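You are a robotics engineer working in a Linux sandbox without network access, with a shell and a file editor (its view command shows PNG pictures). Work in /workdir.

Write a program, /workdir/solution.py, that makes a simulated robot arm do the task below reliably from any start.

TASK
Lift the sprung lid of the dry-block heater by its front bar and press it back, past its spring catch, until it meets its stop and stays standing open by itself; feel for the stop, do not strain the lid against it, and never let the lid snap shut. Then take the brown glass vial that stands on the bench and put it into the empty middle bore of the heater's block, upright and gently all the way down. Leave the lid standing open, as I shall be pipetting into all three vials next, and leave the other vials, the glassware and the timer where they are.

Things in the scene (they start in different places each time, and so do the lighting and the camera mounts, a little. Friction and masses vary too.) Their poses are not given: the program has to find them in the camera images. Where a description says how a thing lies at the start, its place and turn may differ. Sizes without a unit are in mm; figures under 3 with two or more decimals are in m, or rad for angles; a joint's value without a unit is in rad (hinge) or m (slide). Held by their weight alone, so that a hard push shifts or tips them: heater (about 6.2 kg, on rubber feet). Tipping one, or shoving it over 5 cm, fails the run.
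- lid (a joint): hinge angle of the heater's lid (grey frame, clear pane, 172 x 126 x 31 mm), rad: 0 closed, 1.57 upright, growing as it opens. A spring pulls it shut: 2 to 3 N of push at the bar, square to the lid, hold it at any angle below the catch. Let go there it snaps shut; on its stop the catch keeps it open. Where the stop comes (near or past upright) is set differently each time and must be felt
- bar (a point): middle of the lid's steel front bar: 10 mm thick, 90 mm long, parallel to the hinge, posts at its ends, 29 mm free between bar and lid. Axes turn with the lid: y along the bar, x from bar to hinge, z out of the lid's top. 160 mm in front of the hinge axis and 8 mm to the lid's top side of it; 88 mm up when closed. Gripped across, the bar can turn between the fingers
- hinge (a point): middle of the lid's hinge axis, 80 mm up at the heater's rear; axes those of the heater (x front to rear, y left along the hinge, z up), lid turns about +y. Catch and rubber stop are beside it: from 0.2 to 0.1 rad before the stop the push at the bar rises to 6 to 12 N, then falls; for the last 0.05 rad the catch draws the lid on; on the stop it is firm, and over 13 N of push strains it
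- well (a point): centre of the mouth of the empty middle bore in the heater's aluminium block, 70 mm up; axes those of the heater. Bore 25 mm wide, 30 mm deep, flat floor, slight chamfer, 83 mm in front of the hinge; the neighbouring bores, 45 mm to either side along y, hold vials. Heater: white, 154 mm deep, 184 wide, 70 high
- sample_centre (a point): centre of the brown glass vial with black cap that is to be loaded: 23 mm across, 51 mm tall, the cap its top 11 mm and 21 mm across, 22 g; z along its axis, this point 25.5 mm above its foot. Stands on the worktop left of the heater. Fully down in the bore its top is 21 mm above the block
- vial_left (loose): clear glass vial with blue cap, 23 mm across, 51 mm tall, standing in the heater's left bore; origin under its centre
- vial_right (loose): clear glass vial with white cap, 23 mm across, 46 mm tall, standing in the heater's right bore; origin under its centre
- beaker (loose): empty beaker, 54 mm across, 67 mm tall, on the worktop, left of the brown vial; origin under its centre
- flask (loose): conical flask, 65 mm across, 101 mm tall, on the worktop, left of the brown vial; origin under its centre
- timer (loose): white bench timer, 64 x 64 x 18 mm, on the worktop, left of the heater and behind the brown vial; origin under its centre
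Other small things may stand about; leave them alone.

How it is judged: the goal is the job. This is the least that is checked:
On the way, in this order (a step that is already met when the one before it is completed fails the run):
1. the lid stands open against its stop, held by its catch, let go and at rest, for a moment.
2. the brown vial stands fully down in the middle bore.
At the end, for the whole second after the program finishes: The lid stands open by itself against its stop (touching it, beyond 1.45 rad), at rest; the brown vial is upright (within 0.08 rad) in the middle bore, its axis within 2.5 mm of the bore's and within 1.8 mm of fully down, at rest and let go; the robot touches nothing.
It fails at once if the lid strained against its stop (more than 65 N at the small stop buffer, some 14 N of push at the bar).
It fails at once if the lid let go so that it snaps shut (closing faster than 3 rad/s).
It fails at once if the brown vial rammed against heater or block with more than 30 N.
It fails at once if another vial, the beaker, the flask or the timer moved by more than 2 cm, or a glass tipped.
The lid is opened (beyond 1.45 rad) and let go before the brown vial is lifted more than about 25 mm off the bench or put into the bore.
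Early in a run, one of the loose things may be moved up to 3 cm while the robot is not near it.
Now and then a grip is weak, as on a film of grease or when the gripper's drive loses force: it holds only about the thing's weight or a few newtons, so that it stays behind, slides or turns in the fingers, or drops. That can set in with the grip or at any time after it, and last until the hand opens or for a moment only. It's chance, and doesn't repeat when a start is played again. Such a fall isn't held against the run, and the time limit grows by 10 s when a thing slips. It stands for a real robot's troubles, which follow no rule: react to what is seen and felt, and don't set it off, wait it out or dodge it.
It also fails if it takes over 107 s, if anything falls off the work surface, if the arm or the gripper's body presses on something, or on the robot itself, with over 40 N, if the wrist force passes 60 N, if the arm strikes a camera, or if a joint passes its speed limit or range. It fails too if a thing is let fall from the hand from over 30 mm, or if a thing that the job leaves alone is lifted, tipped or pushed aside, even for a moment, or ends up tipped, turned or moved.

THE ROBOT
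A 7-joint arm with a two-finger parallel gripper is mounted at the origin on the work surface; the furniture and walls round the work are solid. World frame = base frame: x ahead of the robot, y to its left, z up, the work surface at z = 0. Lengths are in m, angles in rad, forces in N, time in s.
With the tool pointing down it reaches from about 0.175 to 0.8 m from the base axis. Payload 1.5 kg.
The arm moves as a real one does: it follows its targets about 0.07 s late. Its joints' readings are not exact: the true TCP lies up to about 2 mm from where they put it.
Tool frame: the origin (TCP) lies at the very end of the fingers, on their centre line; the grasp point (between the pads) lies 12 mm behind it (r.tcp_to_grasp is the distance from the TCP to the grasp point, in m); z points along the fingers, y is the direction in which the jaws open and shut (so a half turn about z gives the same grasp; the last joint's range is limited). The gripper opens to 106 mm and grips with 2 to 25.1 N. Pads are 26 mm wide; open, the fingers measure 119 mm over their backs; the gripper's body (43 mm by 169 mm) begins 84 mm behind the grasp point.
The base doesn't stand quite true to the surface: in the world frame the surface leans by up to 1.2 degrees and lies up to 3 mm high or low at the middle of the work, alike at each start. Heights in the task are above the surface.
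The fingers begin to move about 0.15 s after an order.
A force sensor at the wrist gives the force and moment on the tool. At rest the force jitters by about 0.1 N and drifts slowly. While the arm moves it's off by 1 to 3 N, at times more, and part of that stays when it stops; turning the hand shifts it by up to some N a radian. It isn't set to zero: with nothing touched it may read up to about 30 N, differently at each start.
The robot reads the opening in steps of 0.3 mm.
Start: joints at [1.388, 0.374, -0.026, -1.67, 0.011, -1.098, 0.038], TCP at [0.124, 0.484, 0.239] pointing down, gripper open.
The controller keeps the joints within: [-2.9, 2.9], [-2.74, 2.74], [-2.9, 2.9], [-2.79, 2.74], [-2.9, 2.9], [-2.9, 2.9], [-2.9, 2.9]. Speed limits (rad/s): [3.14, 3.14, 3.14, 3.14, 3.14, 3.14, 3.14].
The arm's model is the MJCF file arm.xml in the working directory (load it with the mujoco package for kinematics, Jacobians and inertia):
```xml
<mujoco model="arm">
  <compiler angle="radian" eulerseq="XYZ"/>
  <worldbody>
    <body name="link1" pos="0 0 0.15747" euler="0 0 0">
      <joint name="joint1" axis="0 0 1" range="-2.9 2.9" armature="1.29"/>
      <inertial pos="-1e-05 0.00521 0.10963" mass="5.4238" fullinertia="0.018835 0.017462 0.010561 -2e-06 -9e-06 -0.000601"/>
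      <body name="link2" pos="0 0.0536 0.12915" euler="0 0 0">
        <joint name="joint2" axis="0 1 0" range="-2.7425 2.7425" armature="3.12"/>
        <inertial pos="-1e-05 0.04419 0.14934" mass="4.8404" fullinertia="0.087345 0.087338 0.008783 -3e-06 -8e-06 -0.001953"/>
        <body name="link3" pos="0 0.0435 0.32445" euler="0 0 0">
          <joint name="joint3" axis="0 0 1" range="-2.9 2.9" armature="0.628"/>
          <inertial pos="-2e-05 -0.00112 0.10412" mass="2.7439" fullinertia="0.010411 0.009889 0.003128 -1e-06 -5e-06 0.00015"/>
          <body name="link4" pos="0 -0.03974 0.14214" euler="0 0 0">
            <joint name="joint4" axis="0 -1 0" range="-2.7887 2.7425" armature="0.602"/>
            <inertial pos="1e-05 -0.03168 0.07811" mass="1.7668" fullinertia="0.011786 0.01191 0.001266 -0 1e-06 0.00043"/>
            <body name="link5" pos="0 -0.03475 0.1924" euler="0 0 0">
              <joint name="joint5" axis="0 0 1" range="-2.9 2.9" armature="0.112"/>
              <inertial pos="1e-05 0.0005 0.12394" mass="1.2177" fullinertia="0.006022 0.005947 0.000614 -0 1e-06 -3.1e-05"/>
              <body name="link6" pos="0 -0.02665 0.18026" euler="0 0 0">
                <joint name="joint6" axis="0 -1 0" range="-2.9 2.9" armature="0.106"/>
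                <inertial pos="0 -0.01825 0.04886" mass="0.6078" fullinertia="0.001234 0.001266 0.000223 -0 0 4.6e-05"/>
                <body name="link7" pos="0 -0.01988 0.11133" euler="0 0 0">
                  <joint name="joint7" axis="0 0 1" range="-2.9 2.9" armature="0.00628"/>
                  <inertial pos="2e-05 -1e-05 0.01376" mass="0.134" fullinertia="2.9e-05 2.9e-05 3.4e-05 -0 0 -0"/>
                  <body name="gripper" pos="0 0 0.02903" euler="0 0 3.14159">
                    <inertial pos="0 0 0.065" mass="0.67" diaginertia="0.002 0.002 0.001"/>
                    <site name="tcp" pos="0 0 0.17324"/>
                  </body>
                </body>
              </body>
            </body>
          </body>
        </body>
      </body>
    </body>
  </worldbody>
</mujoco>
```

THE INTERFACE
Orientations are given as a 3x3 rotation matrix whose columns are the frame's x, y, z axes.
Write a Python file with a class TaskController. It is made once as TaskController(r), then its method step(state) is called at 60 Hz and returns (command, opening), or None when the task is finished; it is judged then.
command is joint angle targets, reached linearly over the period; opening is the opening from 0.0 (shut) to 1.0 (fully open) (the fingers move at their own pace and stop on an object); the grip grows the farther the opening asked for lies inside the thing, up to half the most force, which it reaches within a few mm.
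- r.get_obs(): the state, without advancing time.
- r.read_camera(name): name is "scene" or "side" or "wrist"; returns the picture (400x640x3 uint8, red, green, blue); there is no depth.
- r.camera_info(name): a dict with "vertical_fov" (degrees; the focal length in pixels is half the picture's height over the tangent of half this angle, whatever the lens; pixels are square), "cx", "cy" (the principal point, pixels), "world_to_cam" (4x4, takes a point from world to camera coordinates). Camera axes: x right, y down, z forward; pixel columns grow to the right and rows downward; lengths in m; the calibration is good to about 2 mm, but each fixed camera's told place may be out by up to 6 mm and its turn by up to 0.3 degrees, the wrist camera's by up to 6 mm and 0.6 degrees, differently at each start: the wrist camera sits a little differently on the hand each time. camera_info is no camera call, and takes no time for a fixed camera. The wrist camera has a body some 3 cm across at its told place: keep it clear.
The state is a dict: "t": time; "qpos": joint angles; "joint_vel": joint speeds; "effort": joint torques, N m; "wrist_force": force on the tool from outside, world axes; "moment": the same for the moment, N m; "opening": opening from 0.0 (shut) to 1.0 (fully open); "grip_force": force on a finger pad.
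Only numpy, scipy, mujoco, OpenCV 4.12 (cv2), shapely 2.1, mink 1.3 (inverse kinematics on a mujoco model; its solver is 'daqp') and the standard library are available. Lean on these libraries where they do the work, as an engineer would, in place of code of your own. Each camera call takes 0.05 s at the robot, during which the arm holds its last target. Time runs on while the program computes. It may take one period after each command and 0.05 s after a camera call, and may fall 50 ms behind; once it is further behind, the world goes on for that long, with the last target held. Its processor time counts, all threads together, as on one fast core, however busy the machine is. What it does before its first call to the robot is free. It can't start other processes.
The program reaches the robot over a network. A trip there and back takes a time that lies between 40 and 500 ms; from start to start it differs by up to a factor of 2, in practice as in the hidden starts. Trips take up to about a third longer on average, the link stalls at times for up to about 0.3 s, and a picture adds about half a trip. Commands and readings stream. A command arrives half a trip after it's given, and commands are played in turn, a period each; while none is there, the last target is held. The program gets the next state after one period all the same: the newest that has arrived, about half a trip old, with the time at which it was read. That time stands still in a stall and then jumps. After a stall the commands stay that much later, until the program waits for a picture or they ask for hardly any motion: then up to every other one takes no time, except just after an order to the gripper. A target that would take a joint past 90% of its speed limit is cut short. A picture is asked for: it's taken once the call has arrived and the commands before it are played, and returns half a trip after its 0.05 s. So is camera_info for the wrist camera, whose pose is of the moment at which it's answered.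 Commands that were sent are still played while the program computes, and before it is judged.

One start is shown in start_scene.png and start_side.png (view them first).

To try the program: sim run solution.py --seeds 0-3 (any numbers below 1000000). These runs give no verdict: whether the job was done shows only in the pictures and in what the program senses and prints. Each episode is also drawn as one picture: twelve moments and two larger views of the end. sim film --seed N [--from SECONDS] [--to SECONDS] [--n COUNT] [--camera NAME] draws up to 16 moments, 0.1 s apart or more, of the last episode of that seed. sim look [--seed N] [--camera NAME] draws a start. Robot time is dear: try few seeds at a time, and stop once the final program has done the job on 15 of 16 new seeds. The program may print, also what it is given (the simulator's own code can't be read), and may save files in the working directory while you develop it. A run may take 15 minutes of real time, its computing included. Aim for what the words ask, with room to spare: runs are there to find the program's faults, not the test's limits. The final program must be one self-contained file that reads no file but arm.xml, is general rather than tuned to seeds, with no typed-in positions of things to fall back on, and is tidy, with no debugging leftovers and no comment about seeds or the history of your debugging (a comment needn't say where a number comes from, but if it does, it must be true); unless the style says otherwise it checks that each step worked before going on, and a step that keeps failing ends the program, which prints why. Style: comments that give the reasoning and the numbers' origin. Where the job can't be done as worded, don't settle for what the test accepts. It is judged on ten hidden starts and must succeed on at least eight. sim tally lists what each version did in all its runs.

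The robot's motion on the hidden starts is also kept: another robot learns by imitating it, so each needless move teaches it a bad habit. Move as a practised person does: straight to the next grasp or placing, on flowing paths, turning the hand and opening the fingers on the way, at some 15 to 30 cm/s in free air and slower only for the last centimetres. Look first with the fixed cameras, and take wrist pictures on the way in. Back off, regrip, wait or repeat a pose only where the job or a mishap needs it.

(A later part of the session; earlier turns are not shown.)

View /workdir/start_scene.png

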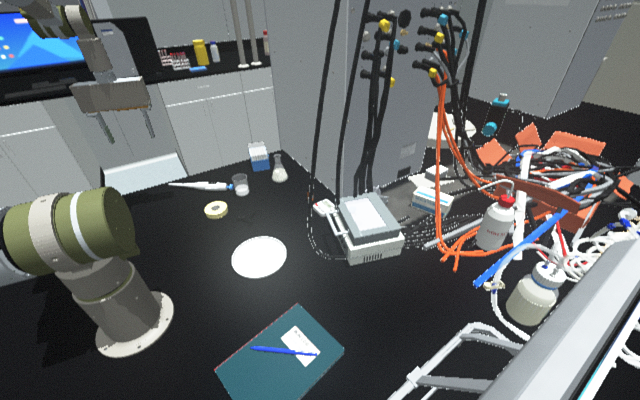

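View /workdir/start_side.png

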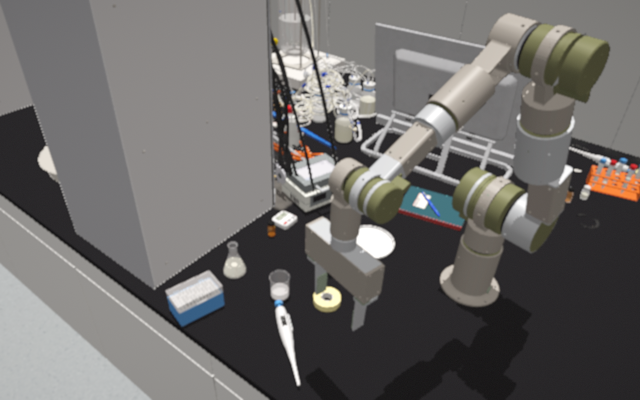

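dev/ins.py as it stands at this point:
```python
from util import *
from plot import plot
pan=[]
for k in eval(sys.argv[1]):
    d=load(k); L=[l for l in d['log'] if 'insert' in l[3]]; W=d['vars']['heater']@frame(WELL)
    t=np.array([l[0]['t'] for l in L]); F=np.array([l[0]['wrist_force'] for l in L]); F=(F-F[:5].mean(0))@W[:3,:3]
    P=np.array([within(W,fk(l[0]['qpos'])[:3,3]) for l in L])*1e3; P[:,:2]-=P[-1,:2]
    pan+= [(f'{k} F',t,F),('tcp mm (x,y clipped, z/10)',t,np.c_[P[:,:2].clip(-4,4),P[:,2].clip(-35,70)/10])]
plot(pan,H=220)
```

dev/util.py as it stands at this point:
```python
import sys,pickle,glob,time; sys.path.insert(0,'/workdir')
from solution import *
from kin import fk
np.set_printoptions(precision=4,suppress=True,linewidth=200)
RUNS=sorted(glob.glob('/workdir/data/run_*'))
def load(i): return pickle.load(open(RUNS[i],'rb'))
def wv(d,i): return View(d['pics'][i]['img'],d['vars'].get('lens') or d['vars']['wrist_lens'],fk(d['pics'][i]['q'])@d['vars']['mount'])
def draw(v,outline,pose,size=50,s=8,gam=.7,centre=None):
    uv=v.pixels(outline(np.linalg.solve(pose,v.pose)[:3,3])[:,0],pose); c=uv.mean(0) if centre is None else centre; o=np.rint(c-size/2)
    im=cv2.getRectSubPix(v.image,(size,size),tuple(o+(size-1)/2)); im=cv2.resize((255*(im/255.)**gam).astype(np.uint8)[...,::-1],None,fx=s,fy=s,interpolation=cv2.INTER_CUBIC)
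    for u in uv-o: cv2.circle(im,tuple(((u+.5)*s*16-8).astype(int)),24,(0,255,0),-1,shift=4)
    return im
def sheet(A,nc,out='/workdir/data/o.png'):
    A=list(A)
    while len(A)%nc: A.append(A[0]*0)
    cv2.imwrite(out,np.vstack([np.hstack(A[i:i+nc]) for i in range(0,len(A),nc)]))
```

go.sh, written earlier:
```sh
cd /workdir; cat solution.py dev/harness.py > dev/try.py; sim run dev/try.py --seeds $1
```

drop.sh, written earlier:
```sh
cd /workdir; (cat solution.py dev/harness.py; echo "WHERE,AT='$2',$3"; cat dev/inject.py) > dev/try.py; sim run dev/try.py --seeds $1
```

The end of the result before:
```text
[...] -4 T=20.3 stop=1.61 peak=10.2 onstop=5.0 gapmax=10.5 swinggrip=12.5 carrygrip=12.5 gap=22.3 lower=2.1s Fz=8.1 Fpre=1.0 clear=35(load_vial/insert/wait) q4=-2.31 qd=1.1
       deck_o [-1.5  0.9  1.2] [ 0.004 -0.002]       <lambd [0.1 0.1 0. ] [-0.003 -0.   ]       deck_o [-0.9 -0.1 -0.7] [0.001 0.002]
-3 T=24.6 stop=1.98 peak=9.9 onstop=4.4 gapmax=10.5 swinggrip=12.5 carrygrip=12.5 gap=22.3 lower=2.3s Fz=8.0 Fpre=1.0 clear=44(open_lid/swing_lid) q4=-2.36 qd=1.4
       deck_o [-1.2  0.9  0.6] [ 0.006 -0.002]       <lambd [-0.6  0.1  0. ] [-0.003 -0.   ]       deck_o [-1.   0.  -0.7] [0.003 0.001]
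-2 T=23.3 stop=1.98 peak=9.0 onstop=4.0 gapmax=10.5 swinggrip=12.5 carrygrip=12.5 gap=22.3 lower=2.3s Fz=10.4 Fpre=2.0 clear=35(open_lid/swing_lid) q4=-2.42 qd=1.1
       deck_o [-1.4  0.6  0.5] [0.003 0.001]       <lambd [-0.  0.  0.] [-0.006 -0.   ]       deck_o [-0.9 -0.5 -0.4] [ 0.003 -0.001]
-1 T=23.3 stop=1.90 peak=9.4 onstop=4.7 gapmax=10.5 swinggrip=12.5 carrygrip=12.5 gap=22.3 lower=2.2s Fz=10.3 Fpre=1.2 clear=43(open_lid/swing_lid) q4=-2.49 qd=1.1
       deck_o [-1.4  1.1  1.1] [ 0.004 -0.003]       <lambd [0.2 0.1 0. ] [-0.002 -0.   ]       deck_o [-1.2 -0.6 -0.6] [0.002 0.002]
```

```bash
cd /workdir/dev; python ins.py "[-6,-7,-2]"; cp ../data/o.png ../data/o1.png; cat > t11.py <<'E'
from util import *
A=[]
for k in range(-int(sys.argv[1]),0):
    d=load(k); F=d['fits']; 
    if len(d['pics'])!=7: continue
    v=wv(d,6); H=F[-1][2]; g=.0005*(np.moveaxis(np.indices((81,81)),0,-1)-40); seat=upright(apply(H,WELL))@frame(.021*Z)
    red=cv2.remap(v.image[...,0],v.pixels(np.dstack([g,0*g[...,0]]),seat).astype(np.float32),None,cv2.INTER_LINEAR); r=np.linalg.norm(g,axis=2); cap,block=np.median(red[r<.006]),np.median(red[r>.017]); dark=(red<cap+.2*(block-cap))&(r<.017)
    vial=F[3][2][:3,3]; H1=F[4][2]; m=upright(apply(H1,WELL)); L=[l for l in d['log'] if 'lower' in l[3]]; held=np.linalg.solve(fk(d['pics'][5]['q']),F[5][2])@frame(-.04*Z)
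    print(k,'cap',(g[dark].mean(0)*1e3).round(1),round(cap/block,2),round(.5*np.sqrt(dark.sum()/np.pi),1),'dr',round(np.hypot(*vial[:2])-np.hypot(*H[:2,3]),2),'2nd-1st',(within(m,apply(H,WELL))*1e3).round(1),'floor',(within(m,(fk(L[-1][0]['qpos'])@held)[:3,3])*1e3).round(1),'vial',vial[:2].round(2),'bench',round((H1[2,3]-on_bench(H1[:3,3])[2])*1e3,1),H1[:2,2].round(3))
    A.append(draw(wv(d,5),lambda e:held_outline(e+.04*Z)-.04*Z,F[5][2],90,5,1))
sheet(A,4)
E
python t11.py 8
```

View /workdir/data/o1.png

View /workdir/data/o.png

```text
-8 cap [ 0.4 -0.2] 0.26 10.0 dr -0.06 2nd-1st [-0.8 -0.1 -0.7] floor [  0.4   0.  -31.6] vial [0.45 0.27] bench 0.1 [0.002 0.002]
-7 cap [ 0.1 -0.2] 0.08 9.7 dr -0.17 2nd-1st [-0.9 -0.1 -0.8] floor [  0.8  -0.  -32.9] vial [0.34 0.27] bench 0.2 [0.002 0.006]
-6 cap [0.8 0.4] 0.3 10.1 dr 0.04 2nd-1st [-0.1 -0.2 -0.3] floor [ -0.8   0.2 -28.1] vial [0.6  0.17] bench -0.2 [ 0.005 -0.001]
-5 cap [ 0.6 -0.3] 0.08 9.9 dr -0.15 2nd-1st [-0.7  0.2 -0.7] floor [  0.5   0.1 -31.5] vial [0.43 0.16] bench 0.1 [0.007 0.001]
-4 cap [ 0.4 -0.4] 0.34 10.1 dr -0.08 2nd-1st [-0.8  0.2 -0.7] floor [  0.5   0.  -30.8] vial [0.5  0.12] bench 0.1 [0.005 0.   ]
-3 cap [ 0.5 -0.1] 0.08 9.8 dr -0.08 2nd-1st [-0.8 -0.1 -0.7] floor [  0.5   0.  -32. ] vial [0.41 0.3 ] bench 0.1 [ 0.005 -0.001]
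-2 cap [0.6 0.1] 0.09 9.9 dr -0.02 2nd-1st [-0.7 -0.3 -0.4] floor [  0.5   0.  -31.2] vial [0.46 0.23] bench 0.3 [0.003 0.002]
-1 cap [0.7 0.2] 0.32 9.9 dr 0.03 2nd-1st [-1.1 -0.3 -0.6] floor [  0.5   0.  -31.6] vial [0.44 0.3 ] bench 0.3 [ 0.003 -0.002]
```

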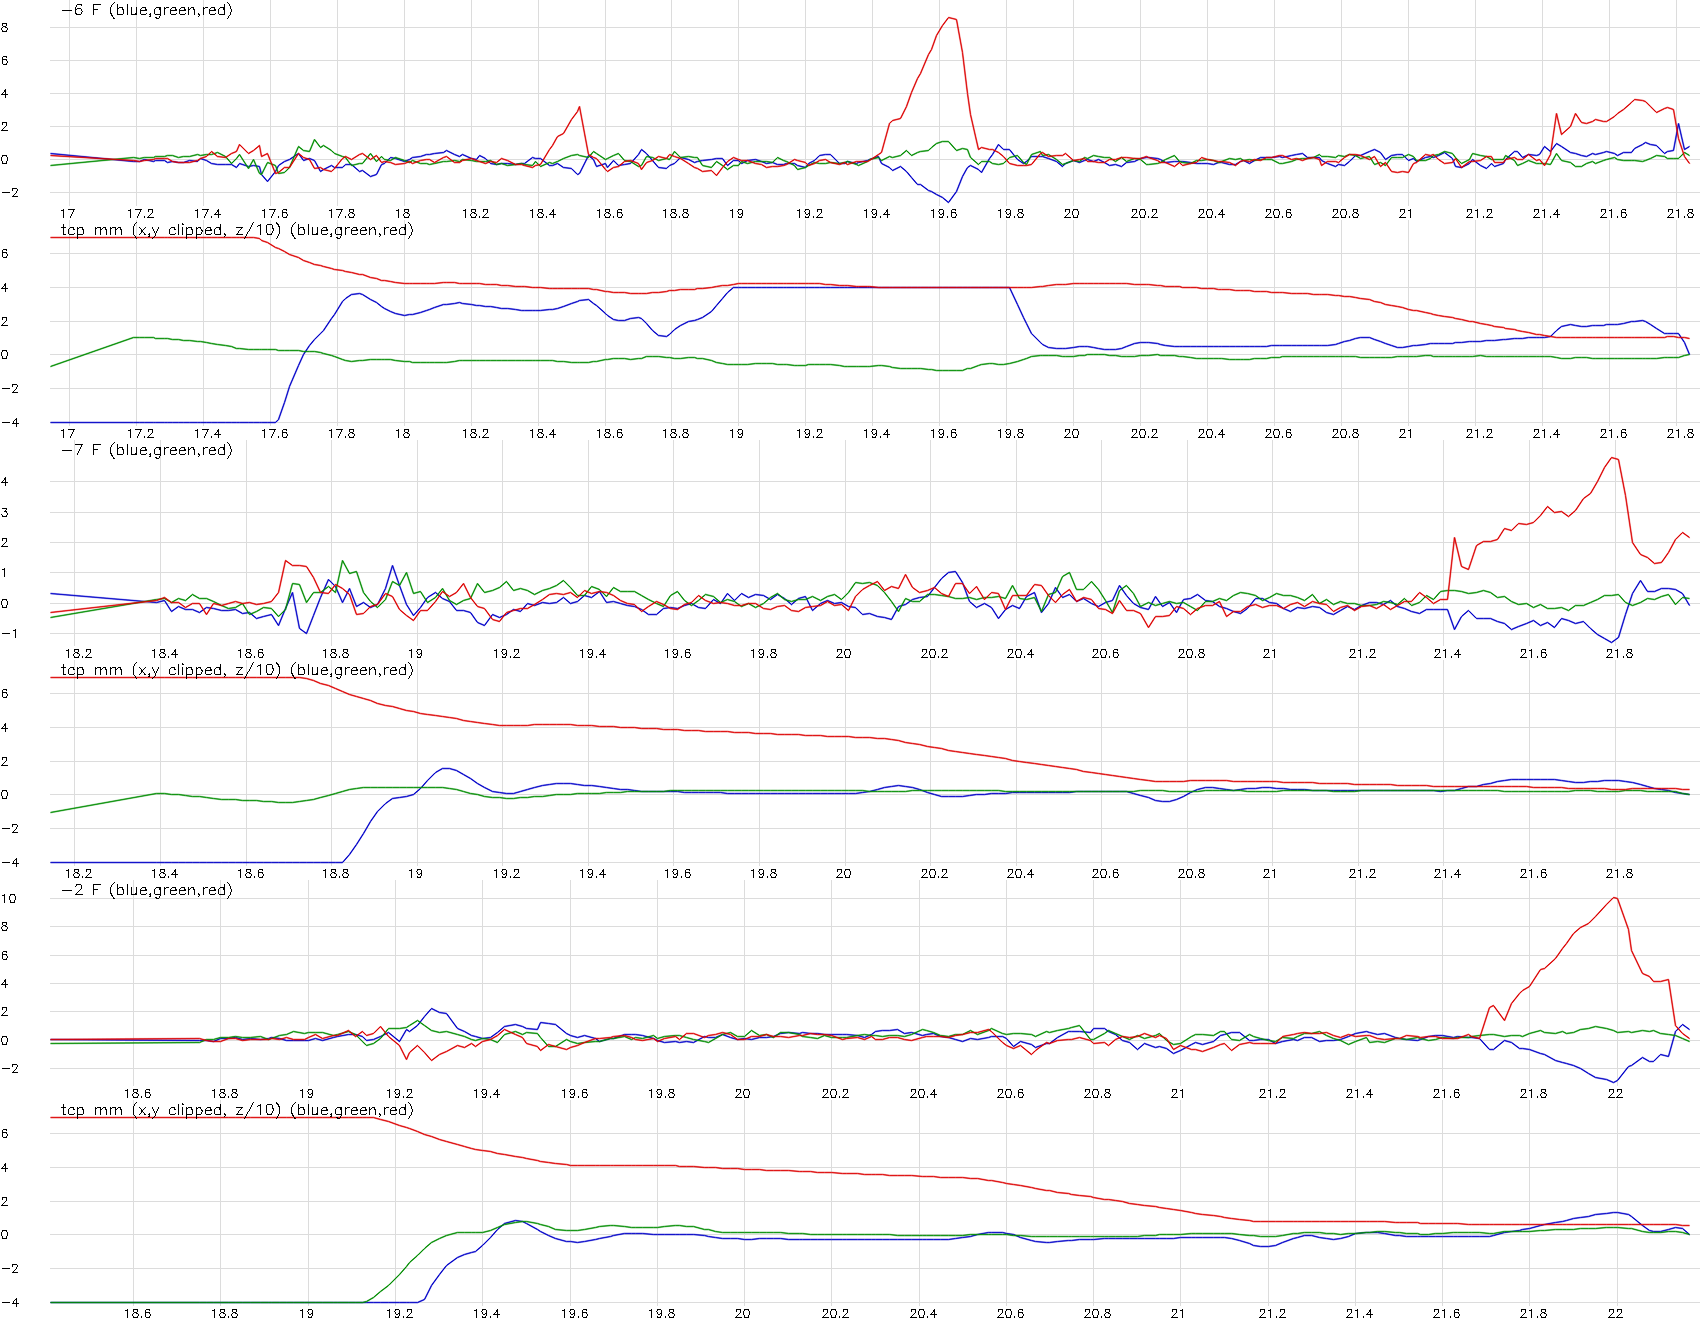

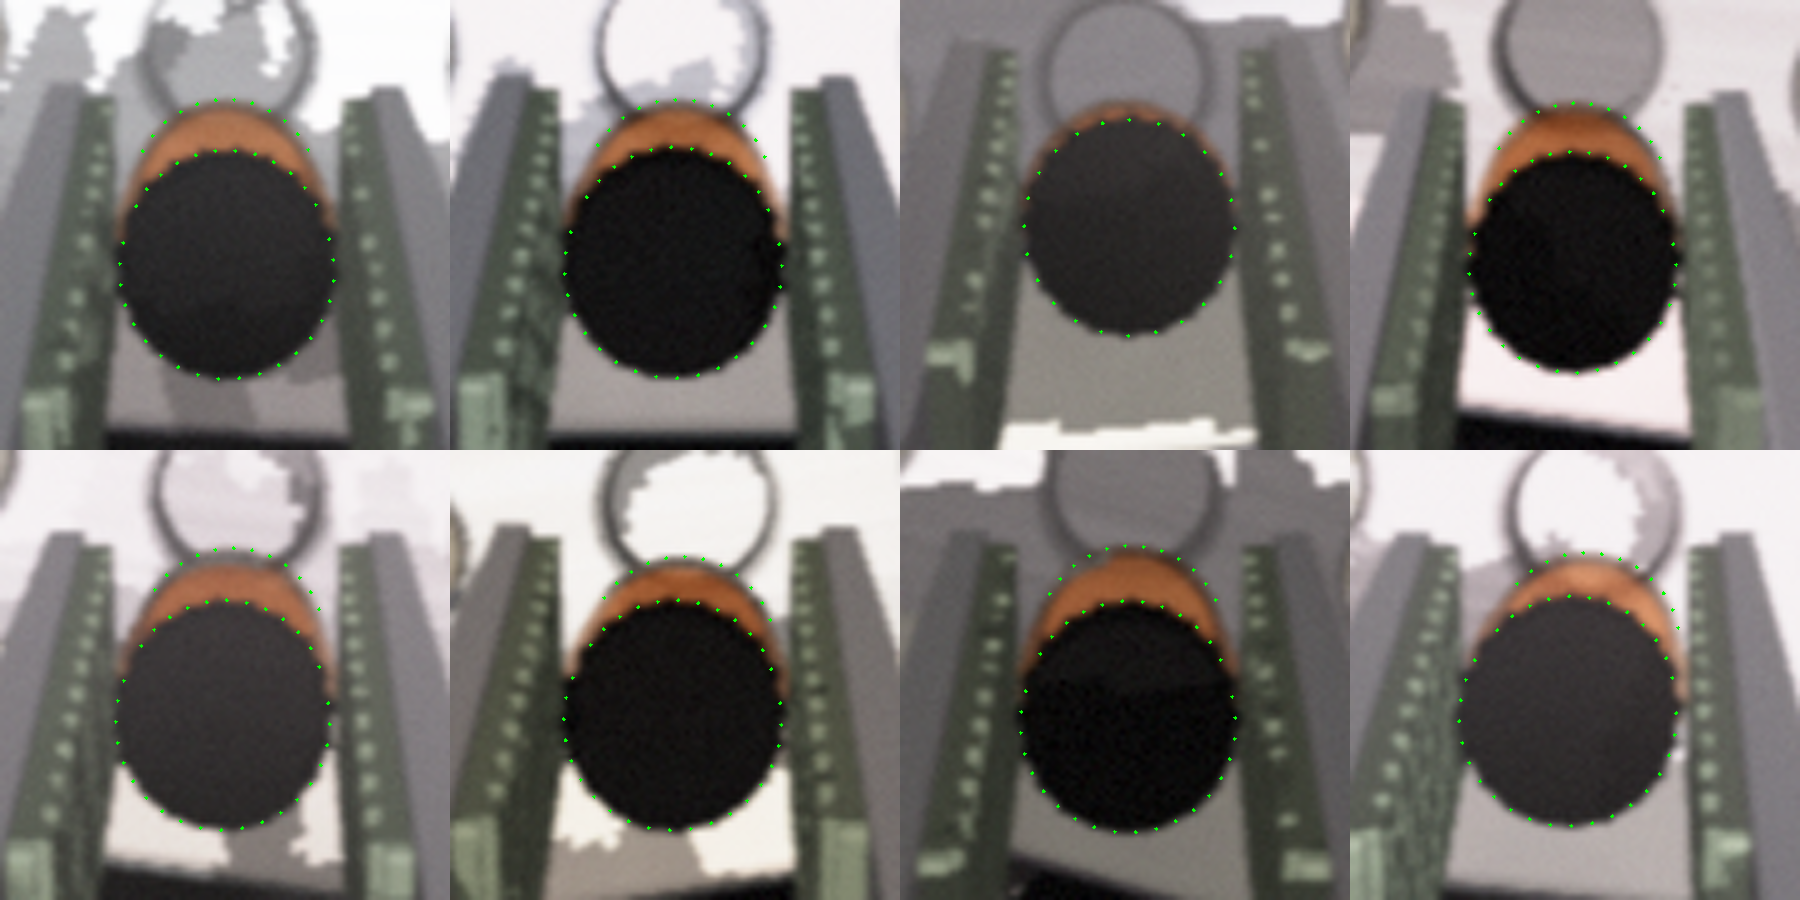

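```bash
cd /workdir && cat -n solution.py
```

```bash
cd /workdir && ls dev data | head -100; cat dev/go.sh dev/drop.sh; sim tally
```

```text
     1	"""Open the dry-block heater's sprung lid and load the brown vial into its middle bore.
     2	
     3	Seeing.  The fixed cameras say roughly where things are; one wrist picture on the way to each
     4	grasp or placing says exactly, by fitting an outline of the thing to the picture's edges.  The
     5	wrist camera sits differently at each start, so it is first calibrated against the fingers.
     6	
     7	Lid.  The hand leans, so that one pad is under the bar and a slippery grip cannot drop the lid.
     8	Further up, the jaws slacken to a cage: the pad's force is then simply the push on the bar, and
     9	shows the catch (a peak, then nothing) and the stop (a second rise).
    10	
    11	Vial.  It is held by its top, with the hand leaning away from the open lid, and is lowered by
    12	touch.  If it slips from the fingers it is looked for and picked up again, standing or lying.
    13	
    14	Units are m, rad, N and s.  Poses are 4x4 matrices.  Figures marked "task" come from the task's
    15	description; those marked "fitted" were fitted to wrist pictures from known arm poses.
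    16	"""
    17	from collections import deque
    18	from itertools import product
    19	
    20	import cv2
    21	import mink
    22	import mujoco
    23	import numpy as np
    24	from scipy.interpolate import make_interp_spline
    25	from scipy.ndimage import gaussian_filter1d, map_coordinates
    26	from scipy.optimize import least_squares
    27	from scipy.signal import convolve
    28	from scipy.spatial.transform import Rotation
    29	
    30	DT = 1 / 60
    31	X, Y, Z = np.eye(3)
    32	
    33	# The work cell, alike at each start (fitted): the bench's plane z = BENCH_Z + BENCH_SLOPE . (x, y),
    34	# and the cabinet behind the glassware, as a box (low corner, high corner) to keep out of.
    35	BENCH_Z, BENCH_SLOPE = 0.0038, np.array([0.0, -0.005])
    36	UP = np.append(-BENCH_SLOPE, 1) / np.hypot(1, np.linalg.norm(BENCH_SLOPE))
    37	CABINET = ((0.647, 0.085, 0), (1.5, 0.6, 1))
    38	
    39	# The heater's frame has its origin on the bench under the middle bore, x to the rear, y to the left.
    40	HINGE = np.array([0.083, 0, 0.080])         # task
    41	BAR_ARM = np.array([-0.160, 0, 0.008])      # from the hinge to the bar, lid shut (task)
    42	BAR_RADIUS = 0.005                          # task
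    43	WELL = np.array([0, 0, 0.070])              # task
    44	BORE_DEPTH = 0.030                          # task
    45	PANE = (-0.0192, 0.0541, 0.0641, 0.1017)    # front, rear, half width and height, lid shut (fitted)
    46	LID_TOP = (-0.043, 0.0877, 0.0856, 0.1029)  # likewise
    47	DECK = (-0.0534, 0.0997, 0.0915, 0.0683)    # likewise, of the heater's white top
    48	
    49	# The vial's frame has its origin in the middle of its foot and z along its axis (sizes: task).
    50	VIAL_RADIUS, SHOULDER, VIAL_HEIGHT = 0.0115, 0.040, 0.051
    51	GLASS_EDGE = 0.0111  # the radius it seems to have, as the glass fades towards its edge (fitted)
    52	
    53	JAW_SPAN = 0.106    # task
    54	BAR_DEPTH = 0.015   # the bar lies this far behind the fingertips: room to roll, yet they clear the lid
    55	BAR_TILT = 0.5      # the hand's lean at the shut lid; much more would fold the elbow to its limit
    56	# The hand's leans on a standing vial.  The first keeps the camera, 76 mm off the hand's axis, in
    57	# front of an upright lid; the others pull it back further, for a vial close to the cabinet.
    58	VIAL_TILTS = (0.33, 0.44, 0.55)
    59	LYING_TILT = 1.45   # a lying vial is gripped from above, so the hand ends up almost level
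    60	TRAVEL = 0.28       # speed in free air
    61	LOCKED = 1e-5       # uncertainty of a coordinate that a fit is not to change
    62	
    63	
    64	class Failure(Exception):
    65	    """The job cannot go on; the message says why."""
    66	
    67	
    68	class Mishap(Failure):
    69	    """A step went wrong in a way that another try may mend."""
    70	
    71	
    72	# ---------------------------------------------------------------------------------------- geometry
    73	
    74	def unit(v):
    75	    return v / np.linalg.norm(v, axis=-1, keepdims=True)
    76	
    77	
    78	def frame(position=(0, 0, 0), rotation=np.eye(3)):
    79	    pose = np.eye(4)
    80	    pose[:3, :3], pose[:3, 3] = rotation, position
    81	    return pose
    82	
    83	
    84	def nudge(x):
    85	    """The pose made of a shift x[:3] and a rotation vector x[3:]."""
    86	    return frame(x[:3], cv2.Rodrigues(np.asarray(x[3:], float))[0])
    87	
    88	
    89	def turn(rotation_vector):
    90	    return nudge([0, 0, 0, *rotation_vector])
    91	
    92	
    93	def apply(pose, points):
    94	    return points @ pose[:3, :3].T + pose[:3, 3]
    95	
    96	
    97	def within(pose, points):
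    98	    """World points in the coordinates of a pose."""
    99	    return (points - pose[:3, 3]) @ pose[:3, :3]
   100	
   101	
   102	def on_bench(point, height=0.0):
   103	    """The point at a height above the bench that has the same x and y."""
   104	    return np.array([point[0], point[1], BENCH_Z + BENCH_SLOPE @ point[:2] + height])
   105	
   106	
   107	def heading(points):
   108	    """The direction of the arm's plane when the hand is at a point; the plane runs 24 mm beside the
   109	    base's axis (arm.xml).  A hand that leans within it lets the wrist straighten without flipping."""
   110	    x, y = points[..., 0], points[..., 1]
   111	    return np.arctan2(y, x) + np.arcsin(0.024 / np.hypot(x, y))
   112	
   113	
   114	def upright(point, yaw=None):
   115	    """A frame square to the bench; by default x points away from the robot."""
   116	    yaw = heading(point) if yaw is None else yaw
   117	    left = unit(np.cross(UP, [np.cos(yaw), np.sin(yaw), 0]))
   118	    return frame(point, np.column_stack([np.cross(left, UP), left, UP]))
   119	
   120	
   121	def pointing_down(points):
   122	    """The hand's orientation when it hangs straight down with the camera away from the robot."""
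   123	    return Rotation.from_euler("z", heading(points)) * Rotation.from_euler("x", np.pi)
   124	
   125	
   126	def wrist_angles(pose):
   127	    """A hand's lean in the arm's plane, its lean out of it, and its spin (nearly the last joint)."""
   128	    return (pointing_down(pose[:3, 3]).inv() * Rotation.from_matrix(pose[:3, :3])).as_euler("YXZ")
   129	
   130	
   131	def plan_path(start, legs, blend, turn_rate):
   132	    """One pose for each period along (goal, speed) legs.  A goal is a pose, or a mere point that the
   133	    hand passes while it turns.  Smoothing the straight legs over `blend` seconds rounds their
   134	    corners and eases the start and the end."""
   135	    goals = [start] + [goal for goal, _ in legs]
   136	    points = np.array([goal if goal.ndim == 1 else goal[:3, 3] for goal in goals])
   137	    lengths = np.linalg.norm(np.diff(points, axis=0), axis=1) + 1e-6
   138	    way = np.append(0, np.cumsum(lengths))
   139	    posed = [i for i, goal in enumerate(goals) if goal.ndim == 2]
   140	    angles = make_interp_spline(way[posed], [wrist_angles(goals[i]) for i in posed], k=1)(way)
   141	    seconds = np.maximum(lengths / [speed for _, speed in legs],
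   142	                         np.linalg.norm(np.diff(angles, axis=0), axis=1) / turn_rate)
   143	    times = np.append(0, np.cumsum(seconds))
   144	    clock = np.clip(np.arange(-blend, times[-1] + blend + DT, DT), 0, times[-1])
   145	    window = np.hanning(round(blend / DT) + 2)[1:-1, None]
   146	    track = make_interp_spline(times, np.hstack([points, angles]), k=1)(clock)
   147	    path = convolve(track, window / window.sum(), mode="valid", method="direct")[2:]
   148	    rotations = pointing_down(path) * Rotation.from_euler("YXZ", path[:, 3:])
   149	    return [frame(row[:3], rotation) for row, rotation in zip(path, rotations.as_matrix())]
   150	
   151	
   152	def lid_frame(heater, angle):
   153	    return heater @ frame(HINGE) @ turn(angle * Y)
   154	
   155	
   156	def bar_grasp(heater, angle, back=0.0):
   157	    """The hand's pose on the bar, or drawn back from it, with the jaws across the bar and the
   158	    camera on the left.  The lean fades as the lid rises, which keeps the pads facing the push."""
   159	    bar = apply(lid_frame(heater, angle), BAR_ARM)
   160	    u = np.clip((angle - 0.3) / 1.5, 0, 1)
   161	    tilt = BAR_TILT * (1 - u * u * (3 - 2 * u))
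   162	    z = upright(bar)[:3, :3] @ [np.sin(tilt), 0, -np.cos(tilt)]
   163	    y = unit(np.cross(z, heater[:3, 1]))
   164	    return frame(bar + (BAR_DEPTH - back) * z, np.column_stack([np.cross(y, z), y, z]))
   165	
   166	
   167	def vial_grasp(tilt):
   168	    """The hand's pose in the vial's frame.  It is as low as the bore allows: the lower corner of
   169	    the 26 mm fingers stays 2.5 mm above the block, and the pads reach the glass below the cap."""
   170	    place = [min(0.015 * np.sin(tilt), 0.007), 0, BORE_DEPTH + 0.0025 + 0.013 * np.sin(tilt)]
   171	    return frame(place) @ turn(-tilt * Y) @ turn(np.pi * X)
   172	
   173	
   174	def box_distance(points, low, high):
   175	    return np.linalg.norm(points - np.clip(points, low, high), axis=1).min()
   176	
   177	
   178	# ---------------------------------------------------------------------------------------- outlines
   179	# An outline is an array of short strokes (N x 2 x 3) along a thing's edges, each running so that
   180	# the brighter side is on its left in the picture.  It may depend on the eye, in the thing's frame.
   181	
   182	def line(a, b, count):
   183	    """Strokes from a to b, sparing the ends, where corners blur."""
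   184	    a, b = np.array(a, float), np.array(b, float)
   185	    points = np.linspace(a + 0.08 * (b - a), b - 0.08 * (b - a), count)
   186	    return np.stack([points, points + 1e-4 * unit(b - a)], axis=1)
   187	
   188	
   189	def arc(radius, height, first, last, count):
   190	    angles = np.linspace(first, last, count)[:, None] + [0, 0.01 * np.sign(last - first)]
   191	    return np.dstack([radius * np.cos(angles), radius * np.sin(angles), np.full_like(angles, height)])
   192	
   193	
   194	def rectangle(front, rear, half_width, height):
   195	    corners = [(front, -half_width, height), (rear, -half_width, height),
   196	               (rear, half_width, height), (front, half_width, height)]
   197	    return np.concatenate([line(corners[i - 1], corners[i], 14) for i in range(4)])
   198	
   199	
   200	def rod_sides(a, b, radius, eye, count):
   201	    side = radius * unit(np.cross(b - a, eye - a))
   202	    return np.concatenate([line(a + side, b + side, count), line(b - side, a - side, count)])
   203	
   204	
   205	def with_mirror_image(*edges):
   206	    edges = np.concatenate(edges)
   207	    return np.concatenate([edges, edges[:, ::-1] * [1, -1, 1]])
   208	
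   209	
   210	def finger_outline(gap):
   211	    """The fingers against the dark bench, in the tool's frame (fitted)."""
   212	    h = gap / 2
   213	    return with_mirror_image(
   214	        line((0.0122, h + 0.0096, -0.070), (0.01245, h + 0.00635, 0), 20),         # finger's back
   215	        line((0.01245, h + 0.0057, 0), (0.01245, h + 0.0033, 0), 4),               # its tip
   216	        line((0.0127, h, -0.0021), (-0.0127, h, -0.0021), 10),                     # pad's tip
   217	        line((-0.0127, h - 0.0001, -0.003), (-0.0127, h - 0.0001, -0.048), 20),    # its far side
   218	        line((-0.0127, h + 0.0005, -0.052), (-0.0127, h + 0.0025, -0.052), 3),     # its root
   219	        line((-0.0133, h + 0.00275, -0.053), (-0.0133, h + 0.00275, -0.066), 6),   # finger above the pad
   220	        line((0.0191, h + 0.020, -0.0902), (0.0191, h + 0.008, -0.0902), 10))      # carriage
   221	
   222	
   223	def shut_lid_outline(eye):
   224	    bar = HINGE + BAR_ARM
   225	    return np.concatenate([rectangle(*PANE), rectangle(*LID_TOP),
   226	                           rod_sides(bar - 0.04 * Y, bar + 0.04 * Y, BAR_RADIUS, eye, 10)])
   227	
   228	
   229	def deck_outline(eye):
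   230	    """The heater's top and the bore's chamfered rim (fitted).  The rim is faint in the hand's
   231	    shadow and partly hidden by the vial; the white top's edges always show."""
   232	    front, rear, half, height = DECK
   233	    sides = with_mirror_image(line((0.024, 0.0921, WELL[2]), (-0.024, 0.0921, WELL[2]), 10),
   234	                              line((0.066, half, height), (0.026, half, height), 8),
   235	                              line((-0.026, half, height), (front, half, height), 6),
   236	                              line((rear, 0.06, height), (rear, 0.08, height), 4))
   237	    return np.concatenate([sides, line((front, 0.088, height), (front, -0.088, height), 30),
   238	                           arc(0.0129, WELL[2], 6, 0, 24)])
   239	
   240	
   241	def standing_outline(eye):
   242	    """The glass only: the black cap does not show on the black bench."""
   243	    near = np.arctan2(eye[1], eye[0])
   244	    return np.concatenate([arc(GLASS_EDGE, 0.001, near - 1.3, near + 1.3, 24),
   245	                           rod_sides(0.002 * Z, 0.020 * Z, GLASS_EDGE, eye, 3)])
   246	
   247	
   248	def lying_outline(eye):
   249	    """The glass from the side.  Its neck (fitted) is what tells the cap's end from the foot."""
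   250	    near = np.arctan2(eye[1], eye[0])
   251	    first, last = (near - 1, near + 1) if eye[2] > 0 else (near + np.pi + 1, near + np.pi - 1)
   252	    return np.concatenate([arc(GLASS_EDGE, 0.0005, first, last, 8),
   253	                           rod_sides(0.001 * Z, 0.008 * Z, GLASS_EDGE, eye, 4),
   254	                           rod_sides(0.008 * Z, 0.030 * Z, GLASS_EDGE, eye, 6),
   255	                           rod_sides(0.035 * Z, 0.0395 * Z, 0.0088, eye, 6),
   256	                           arc(0.010, SHOULDER, near + 0.9, near - 0.9, 8)])
   257	
   258	
   259	def held_outline(eye):
   260	    """The vial in the hand, dark on the heater.  Its foot, which tells whether it has turned,
   261	    shows beside the cap only from some way off the axis."""
   262	    if np.hypot(eye[0], eye[1]) < 0.015:
   263	        return arc(0.00995, 0.0495, 6, 0, 24)
   264	    near = np.arctan2(eye[1], eye[0])
   265	    return np.concatenate([arc(0.00995, 0.0495, near + 5.0, near + 1.3, 20),
   266	                           arc(0.00995, SHOULDER, near + 1.1, near - 1.1, 12),
   267	                           arc(0.0113, 0.002, near + 1.1, near - 1.1, 12)])
   268	
   269	
   270	# ------------------------------------------------------------------------------------------ vision
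   271	
   272	class View:
   273	    """A picture with its camera's pose and pinhole model."""
   274	
   275	    def __init__(self, image, info, pose):
   276	        self.image, self.pose, self.eye = image.astype(np.float32), pose, pose[:3, 3]
   277	        self.grey = cv2.transform(self.image, np.full((1, 3), 1 / 3))
   278	        self.focal = image.shape[0] / 2 / np.tan(np.radians(info["vertical_fov"]) / 2)
< truncated lines 279-595 >
...eld from self.glide((bar_grasp(heater, 0, back=0.025), 0.2), (bar_grasp(heater, 0), 0.08), blend=0.35)
   596	        yield from self.grip("bar", 0.008, 0.012)
   597	        yield from self.swing_lid()
   598	        # If the lid follows the opening finger, that was not the stop yet.
   599	        for _ in range(3):
   600	            yield from self.feel_for_stop()
   601	            if (yield from self.let_go_of_bar()):
   602	                return
   603	        raise Failure("the lid does not stay open by itself")
   604	
   605	    def swing_lid(self):
   606	        """Swing briskly to 1.2 rad: the stop is beyond 1.45, so the catch begins beyond 1.25."""
   607	        self.lid_angle = rate = 0.0
   608	        while self.lid_angle < 1.2:
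   609	            rate += np.clip((1.0 if self.lid_angle < 1.02 else 0.3) - rate, -2.5 * DT, 2.5 * DT)
   610	            self.lid_angle += rate * DT
   611	            self.target = bar_grasp(self.heater, self.lid_angle)
   612	            if self.lid_angle > 0.75:
   613	                # The lid now leans on the front pad.  Squeezing the turning bar would only add friction
   614	                # that masks the catch, so leave it 0.5 mm of play.
   615	                self.gap = 2 * BAR_RADIUS + 0.0005
   616	            yield
   617	            if self.jaw_gap() < BAR_RADIUS:
   618	                raise Mishap("the bar slipped from the fingers")
   619	
   620	    def feel_for_stop(self):
   621	        """Push on over the catch until the stop pushes back with 3 N."""
   622	        self.gap = 2 * BAR_RADIUS + 0.0005
   623	        rate, peak, idle = 0.3, 0.0, 0.0
   624	        unloaded = None  # the wrist's reading for no push; known once the catch is passed
   625	        for _ in range(round(15 / DT)):
   626	            arm = within(self.heater, apply(self.hand(), -BAR_DEPTH * Z)) - HINGE
   627	            felt = np.arctan2(arm[2], -arm[0]) - np.arctan2(BAR_ARM[2], -BAR_ARM[0])
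   628	            # The gripper reports the mean of its pads, and only one is loaded.  That needs no zeroing
   629	            # and is free of the wrist's noise; the wrist tells which pad it is, for the catch can pull.
   630	            push = 2 * self.state["grip_force"]
   631	            wrist = -self.force() @ lid_frame(self.heater, felt)[:3, 2]
   632	            if unloaded is not None:
   633	                if push > 3 and wrist > unloaded:
   634	                    return
   635	            elif felt > 1.2:
   636	                # The spring alone takes 2 to 3 N, the catch 6 N or more, and past it next to nothing.
   637	                peak = max(peak, push)
   638	                if peak > 4 and push < max(1.0, 0.3 * peak):
   639	                    unloaded = wrist - push
   640	                idle = idle + DT if push < 0.3 else 0
   641	                if idle > 0.5:
   642	                    raise Mishap("the bar slipped from the fingers")
   643	            # Readings are about 0.2 s late, and arm and stop yield some 1 N/mm together, so creeping
   644	            # at 11 mm/s overshoots by 2 N.  The limited lead bounds the push if the link stalls.
   645	            speed, lead = (0.07, 0.04) if unloaded is not None else (0.15, 0.09) if peak > 4 else (0.3, 0.13)
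   646	            wanted = np.clip((felt + lead - self.lid_angle) / 0.1, 0, speed)
   647	            rate += np.clip(wanted - rate, -2.5 * DT, 2.5 * DT)
   648	            self.lid_angle += rate * DT
   649	            self.target = bar_grasp(self.heater, self.lid_angle)
   650	            if self.lid_angle > 2.2 or push > 20:
   651	                break
   652	            yield
   653	        raise Failure("the lid's catch and stop were not felt; it is still held")
   654	
   655	    def let_go_of_bar(self):
   656	        """Open the jaws; returns whether the lid stands free of them."""
   657	        self.gap = 0.036
   658	        yield
   659	        # While they open: the side camera now sees past the arm, and the vial may have been moved.
   660	        self.overviews.insert(0, self.fixed_view("side"))
   661	        return (yield from self.wait(0.8, lambda: self.jaw_gap() > 0.03 and self.state["grip_force"] < 0.2))
   662	
   663	    # -- the vial
   664	
   665	    def load_vial(self, again):
   666	        vial = yield from self.look_for_vial(again)
   667	        lying = vial[:3, 2] @ UP < 0.5
   668	        tilt, held = yield from self.pick(vial, lying)
   669	        held = yield from self.carry(held, tilt, lying)
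   670	        yield from self.insert(held, lying)
   671	        yield from self.check_seated(lying)
   672	
   673	    def spot_vial(self):
   674	        """Roughly where the vial is: left of the heater at first, later near where it was lost."""
   675	        for view in self.overviews:
   676	            for spot in brown_spots(view, self.heater):
   677	                if (within(self.heater, spot)[1] > DECK[2] if self.last_seen is None
   678	                        else np.linalg.norm((spot - self.last_seen)[:2]) < 0.3):
   679	                    return spot
   680	        raise Mishap("no camera shows the brown vial")
   681	
   682	    def look_for_vial(self, again):
   683	        """Go to the vial, and see it at a slant, since from straight above the cap hides the glass."""
   684	        self.gap = 0.038  # 7 mm to spare on each side, and slim enough to stay off the glassware
   685	        if again:
   686	            above = on_bench(self.target[:3, 3], 0.17)
   687	            yield from self.glide((frame(above, self.target[:3, :3]), 0.2))
   688	            yield from self.wait(0.5)  # for a dropped vial to come to rest
   689	            wrist = yield from self.wrist_view()
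   690	            self.overviews = [wrist, self.fixed_view("side"), self.fixed_view("scene")]
   691	        spot = self.spot_vial()
   692	        for aside in (0, 0.07, -0.07):  # the other viewpoints are for when a cable or a glass is in the way
   693	            look = upright(spot) @ frame([-0.09 + abs(aside) / 2, aside, 0.088]) @ vial_grasp(VIAL_TILTS[0])
   694	            legs = [(look, TRAVEL)]
   695	            if not again and aside == 0:
   696	                # Up off the bar, and out in front of the lid before going down.
   697	                off = bar_grasp(self.heater, self.lid_angle, back=0.04)
   698	                front = apply(self.heater, np.array([-0.03, 0.08, 0.25]))
   699	                legs = [(off, 0.2), (front, TRAVEL)] + legs
   700	            yield from self.glide(*legs)
   701	            view = yield from self.wrist_view()
   702	            near = [p for p in brown_spots(view, self.heater) if np.linalg.norm((p - spot)[:2]) < 0.08]
   703	            if near:
   704	                vial, support = fit_vial(view, near[0], may_lie=again)
   705	                if support > 0.5:
   706	                    return vial
   707	        raise Mishap("the wrist camera does not show the brown vial")
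   708	
   709	    def pick(self, vial, lying):
   710	        """Grip the vial; returns the hand's lean on it, and its pose in the hand."""
   711	        if lying:
   712	            # Where the last joint cannot turn far enough, the closing jaws turn the vial the rest.
   713	            spin, shoulder = wrist_angles(vial @ vial_grasp(LYING_TILT))[2], frame(SHOULDER * Z)
   714	            vial = vial @ shoulder @ turn((np.clip(spin, -2.8, 2.8) - spin) * X) @ np.linalg.inv(shoulder)
   715	        else:
   716	            vial = upright(vial[:3, 3])
   717	        for tilt in (LYING_TILT,) if lying else VIAL_TILTS:
   718	            grasp = vial @ vial_grasp(tilt)
   719	            if self.clearance(grasp) > (0.003 if lying or tilt == VIAL_TILTS[-1] else 0.012):
   720	                break
   721	        else:
   722	            raise Failure("there is no room for the hand where the vial is")
   723	        self.last_seen = vial[:3, 3]
   724	        ahead = upright(grasp[:3, 3])[:3, 0]
   725	        # Come in over the glassware, and down only near the vial.
   726	        yield from self.glide((frame(0.075 * UP - 0.015 * ahead) @ grasp, 0.22),
   727	                              (frame(0.02 * UP - 0.002 * ahead) @ grasp, 0.2), (grasp, 0.07), blend=0.35)
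   728	        yield from self.grip("vial", 0.019, 0.025)
   729	        held = np.linalg.solve(self.hand(), vial)
   730	        held[1, 3] = 0  # the jaws centre it
   731	        return tilt, held
   732	
   733	    def carry(self, held, tilt, lying):
   734	        """Bring the vial to the bore and see both in one picture, so that the camera's errors
   735	        cancel; returns the vial's pose in the hand."""
   736	        # Its foot clears the 101 mm flask, and then the neighbours' caps even if it slides a little.
   737	        lifted = frame(on_bench(self.target[:3, 3], 0.155), self.target[:3, :3])
   738	        look = upright(apply(self.heater, WELL)) @ frame([-0.015, 0, 0.036])
   739	        look = look @ vial_grasp(VIAL_TILTS[0] if lying else tilt)
   740	        legs = [(lifted, 0.2), (look, TRAVEL)]
   741	        if lying:  # the hand may have far to turn: do that well in front of the lid
   742	            legs.insert(1, (frame(0.05 * UP - 0.1 * self.heater[:3, 0]) @ look, TRAVEL))
   743	        yield from self.glide(*legs, carrying=True)
   744	        view = yield from self.look_at_deck()
   745	        if lying:
   746	            return held
   747	        # The vial can slide along the pads or turn between them, about its shoulder.
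   748	        hand, pivot = self.hand(), frame(SHOULDER * Z)
   749	        slid = self.held_by_cap()
   750	        seen, support = fit_outline(view, lambda eye: held_outline(eye + SHOULDER * Z) - SHOULDER * Z,
   751	                                    hand @ held @ pivot @ frame(-0.008 * slid * Z),
   752	                                    [0.003, 0.001, 0.005 if slid else LOCKED, LOCKED, 0.05, LOCKED], (0.006, 0, 0),
   753	                                    view.image[..., 1:].mean(axis=2))  # cap, glass, heater: dark to bright
   754	        return np.linalg.solve(hand, seen) @ np.linalg.inv(pivot) if support > 0.5 or slid else held
   755	
   756	    def look_at_deck(self):
   757	        """Place the heater afresh by its top, which also shows that the lid still stands open."""
   758	        view = yield from self.wrist_view()
   759	        self.heater, support = fit_outline(view, deck_outline, self.heater,
   760	                                           [0.003, 0.003, 0.002, 0.005, 0.005, 0.01], (0.012, 0.012, 0))
   761	        if support < 0.4:
   762	            raise Failure("the wrist camera does not show the open heater")
   763	        return view
   764	
   765	    def held_by_cap(self):
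   766	        return self.jaw_gap() < 0.0214  # the jaws read 22.4 mm on the glass, and the cap is 2 mm thinner
   767	
   768	    def insert(self, held, lying):
   769	        """Lower the vial to the bore's floor and let go.  It has 1 mm of play; if it meets the rim,
   770	        try beside that place, first along the pads, where the jaws do not centre it."""
   771	        mouth, grasp = upright(apply(self.heater, WELL)), np.linalg.inv(held)
   772	        doubt = 0.007 if self.held_by_cap() else 0.003  # about the foot's height
   773	        if lying:
   774	            # Level the hand in the arm's plane, then square it to the heater to pass between the neighbours.
   775	            level = mouth @ frame(0.04 * Z) @ vial_grasp(LYING_TILT)
   776	            mouth = self.heater @ frame(WELL)
   777	            yield from self.glide((level, 0.1), (mouth @ frame(0.035 * Z) @ grasp, 0.1),
   778	                                  turn_rate=0.8, blend=0.6, carrying=True)
   779	        for attempt, offset in enumerate(((0, 0), (2, 0), (-2, 0), (0, 2), (0, -2), (4, 0), (-4, 0))):
   780	            aim = mouth @ frame([*np.array(offset) / 1000, 0])
   781	            legs = [(aim @ frame(0.02 * Z) @ grasp, 0.12)] if attempt == 0 else []
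   782	            try:
   783	                yield from self.glide(*legs, (aim @ frame((doubt + 0.001) * Z) @ grasp, 0.06), blend=0.3, carrying=True)
   784	            except Mishap:
   785	                if not self.vial_lost():
   786	                    raise Failure("the hand bumped into something over the bore; the vial is still held")
   787	            depth = yield from self.lower(aim, grasp, doubt)
   788	            if depth > BORE_DEPTH - 2 * doubt or self.vial_lost():  # lost here, it may well be in the bore
   789	                break
   790	        else:
   791	            raise Failure("the vial does not go into the bore; it is still held")
   792	        self.gap = 0.032  # the fingers' backs stay 10 mm off the neighbours
   793	        yield from self.wait(0.8, lambda: self.jaw_gap() > 0.028)
   794	
   795	    def lower(self, aim, grasp, doubt):
   796	        """Lower the vial until it touches; returns how far its foot is below the bore's mouth.
   797	        The arm gives only 0.2 mm/N, so it goes slowly where the rim or the floor may come."""
   798	        depth, speed, free = -doubt - 0.001, 0.0, self.force()
   799	        for _ in range(round(8 / DT)):
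   800	            felt = -within(aim, (self.hand() @ np.linalg.inv(grasp))[:3, 3])[2]
   801	            wanted = 0.010 if depth < doubt else 0.04 if depth < BORE_DEPTH - doubt else 0.006
   802	            touch = (self.force() - free) @ UP > (2.5 if speed < 0.02 else 4)  # the noise grows with speed
   803	            if touch or self.vial_lost() or felt > BORE_DEPTH + doubt + 0.001:
   804	                break
   805	            speed += np.clip(wanted - speed, -0.5 * DT, 0.3 * DT)
   806	            if depth - felt < 0.012 * (depth > doubt) * (felt < BORE_DEPTH - 2 * doubt) + 0.003:  # else the link has stalled
   807	                depth += speed * DT
   808	            self.target = aim @ frame(-depth * Z) @ grasp
   809	            yield
   810	        self.target = aim @ frame(-felt * Z) @ grasp  # take back the lead, which would press on
   811	        return felt
   812	
   813	    def check_seated(self, lying):
   814	        """Withdraw, and see that the black cap is where a vial that is fully down has it."""
   815	        mouth = upright(apply(self.heater, WELL))
   816	        self.last_seen = mouth[:3, 3]
   817	        legs = [(frame(0.03 * UP) @ self.target, 0.12),
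   818	                (mouth @ frame([-0.04, 0, 0.04]) @ vial_grasp(VIAL_TILTS[0]), 0.2)]
   819	        if lying:  # back the way it came
   820	            legs.insert(1, (mouth @ frame(0.02 * Z) @ vial_grasp(LYING_TILT), 0.12))
   821	        yield from self.glide(*legs, turn_rate=0.8)
   822	        view = yield from self.look_at_deck()
   823	        if not cap_in_bore(view, self.heater):
   824	            raise Mishap("the vial is not down in the bore")
```

```text
data:
ba.pkl
looks.pkl
m1.png
m2.png
o.png
o1.png
p0_1799220984871812452.pkl
p0_1799220985040469453.pkl
run_1799222164592694450.pkl
run_1799222574056775149.pkl
run_1799222836500251319.pkl
run_1799222839525827533.pkl
run_1799222839553303832.pkl
run_1799223407012253521.pkl
run_1799223435914072461.pkl
run_1799223438148256954.pkl
run_1799223448695300496.pkl
run_1799223761533048551.pkl
run_1799223769079254130.pkl
run_1799223935226359707.pkl
run_1799223941173663167.pkl
run_1799224299375587871.pkl
run_1799224302189915993.pkl
run_1799224302380455630.pkl
run_1799224305134690286.pkl
run_1799224340966160736.pkl
run_1799224345049173213.pkl
run_1799224350056955134.pkl
run_1799224351042233525.pkl
survey.pkl

dev:
a.py
b.py
ba.py
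blk.py
c.py
col.py
d.py
dist.py
drop.sh
e.py
extra1.py
f.py
fing.py
fing2.py
fing3.py
go.sh
harness.py
inject.py
ins.py
kin.py
lid.py
lids.py
m.py
mock.py
ortho.py
pics.py
plot.py
probe0.py
rep.py
sheet.py
survey.py
t1.py
t10.py
t11.py
t2.py
t3.py
t4.py
t5.py
t6.py
t7.py
t8.py
t9.py
try.py
util.py
cd /workdir; cat solution.py dev/harness.py > dev/try.py; sim run dev/try.py --seeds $1
cd /workdir; (cat solution.py dev/harness.py; echo "WHERE,AT='$2',$3"; cat dev/inject.py) > dev/try.py; sim run dev/try.py --seeds $1
version 1, dev/probe0.py: 2 runs, on seeds 0-1; peak wrist force 1 N, highest fall 0 mm, largest shift of a thing to be left alone 1 mm
version 2, dev/survey.py: 1 runs, on seeds 0; peak wrist force 10 N, highest fall 0 mm, largest shift of a thing to be left alone 0 mm
version 3, dev/try.py: 1 runs, on seeds 0; peak wrist force 16 N, highest fall 0 mm, largest shift of a thing to be left alone 0 mm
version 4, dev/try.py: 1 runs, on seeds 0; peak wrist force 14 N, highest fall 1 mm, largest shift of a thing to be left alone 0 mm
version 5, dev/try.py: 3 runs, on seeds 0-2; peak wrist force 21 N, highest fall 0 mm, largest shift of a thing to be left alone 0 mm
version 6, dev/try.py: 4 runs, on seeds 3-6; peak wrist force 13 N, highest fall 0 mm, largest shift of a thing to be left alone 0 mm
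version 7, dev/try.py: 2 runs, on seeds 7-8; peak wrist force 17 N, highest fall 90 mm, largest shift of a thing to be left alone 0 mm
version 8, dev/try.py: 2 runs, on seeds 9-10; peak wrist force 12 N, highest fall 86 mm, largest shift of a thing to be left alone 0 mm
version 9, dev/try.py: 8 runs, on seeds 11-18; peak wrist force 15 N, highest fall 0 mm, largest shift of a thing to be left alone 0 mm
The program as it stands hasn't run.
```

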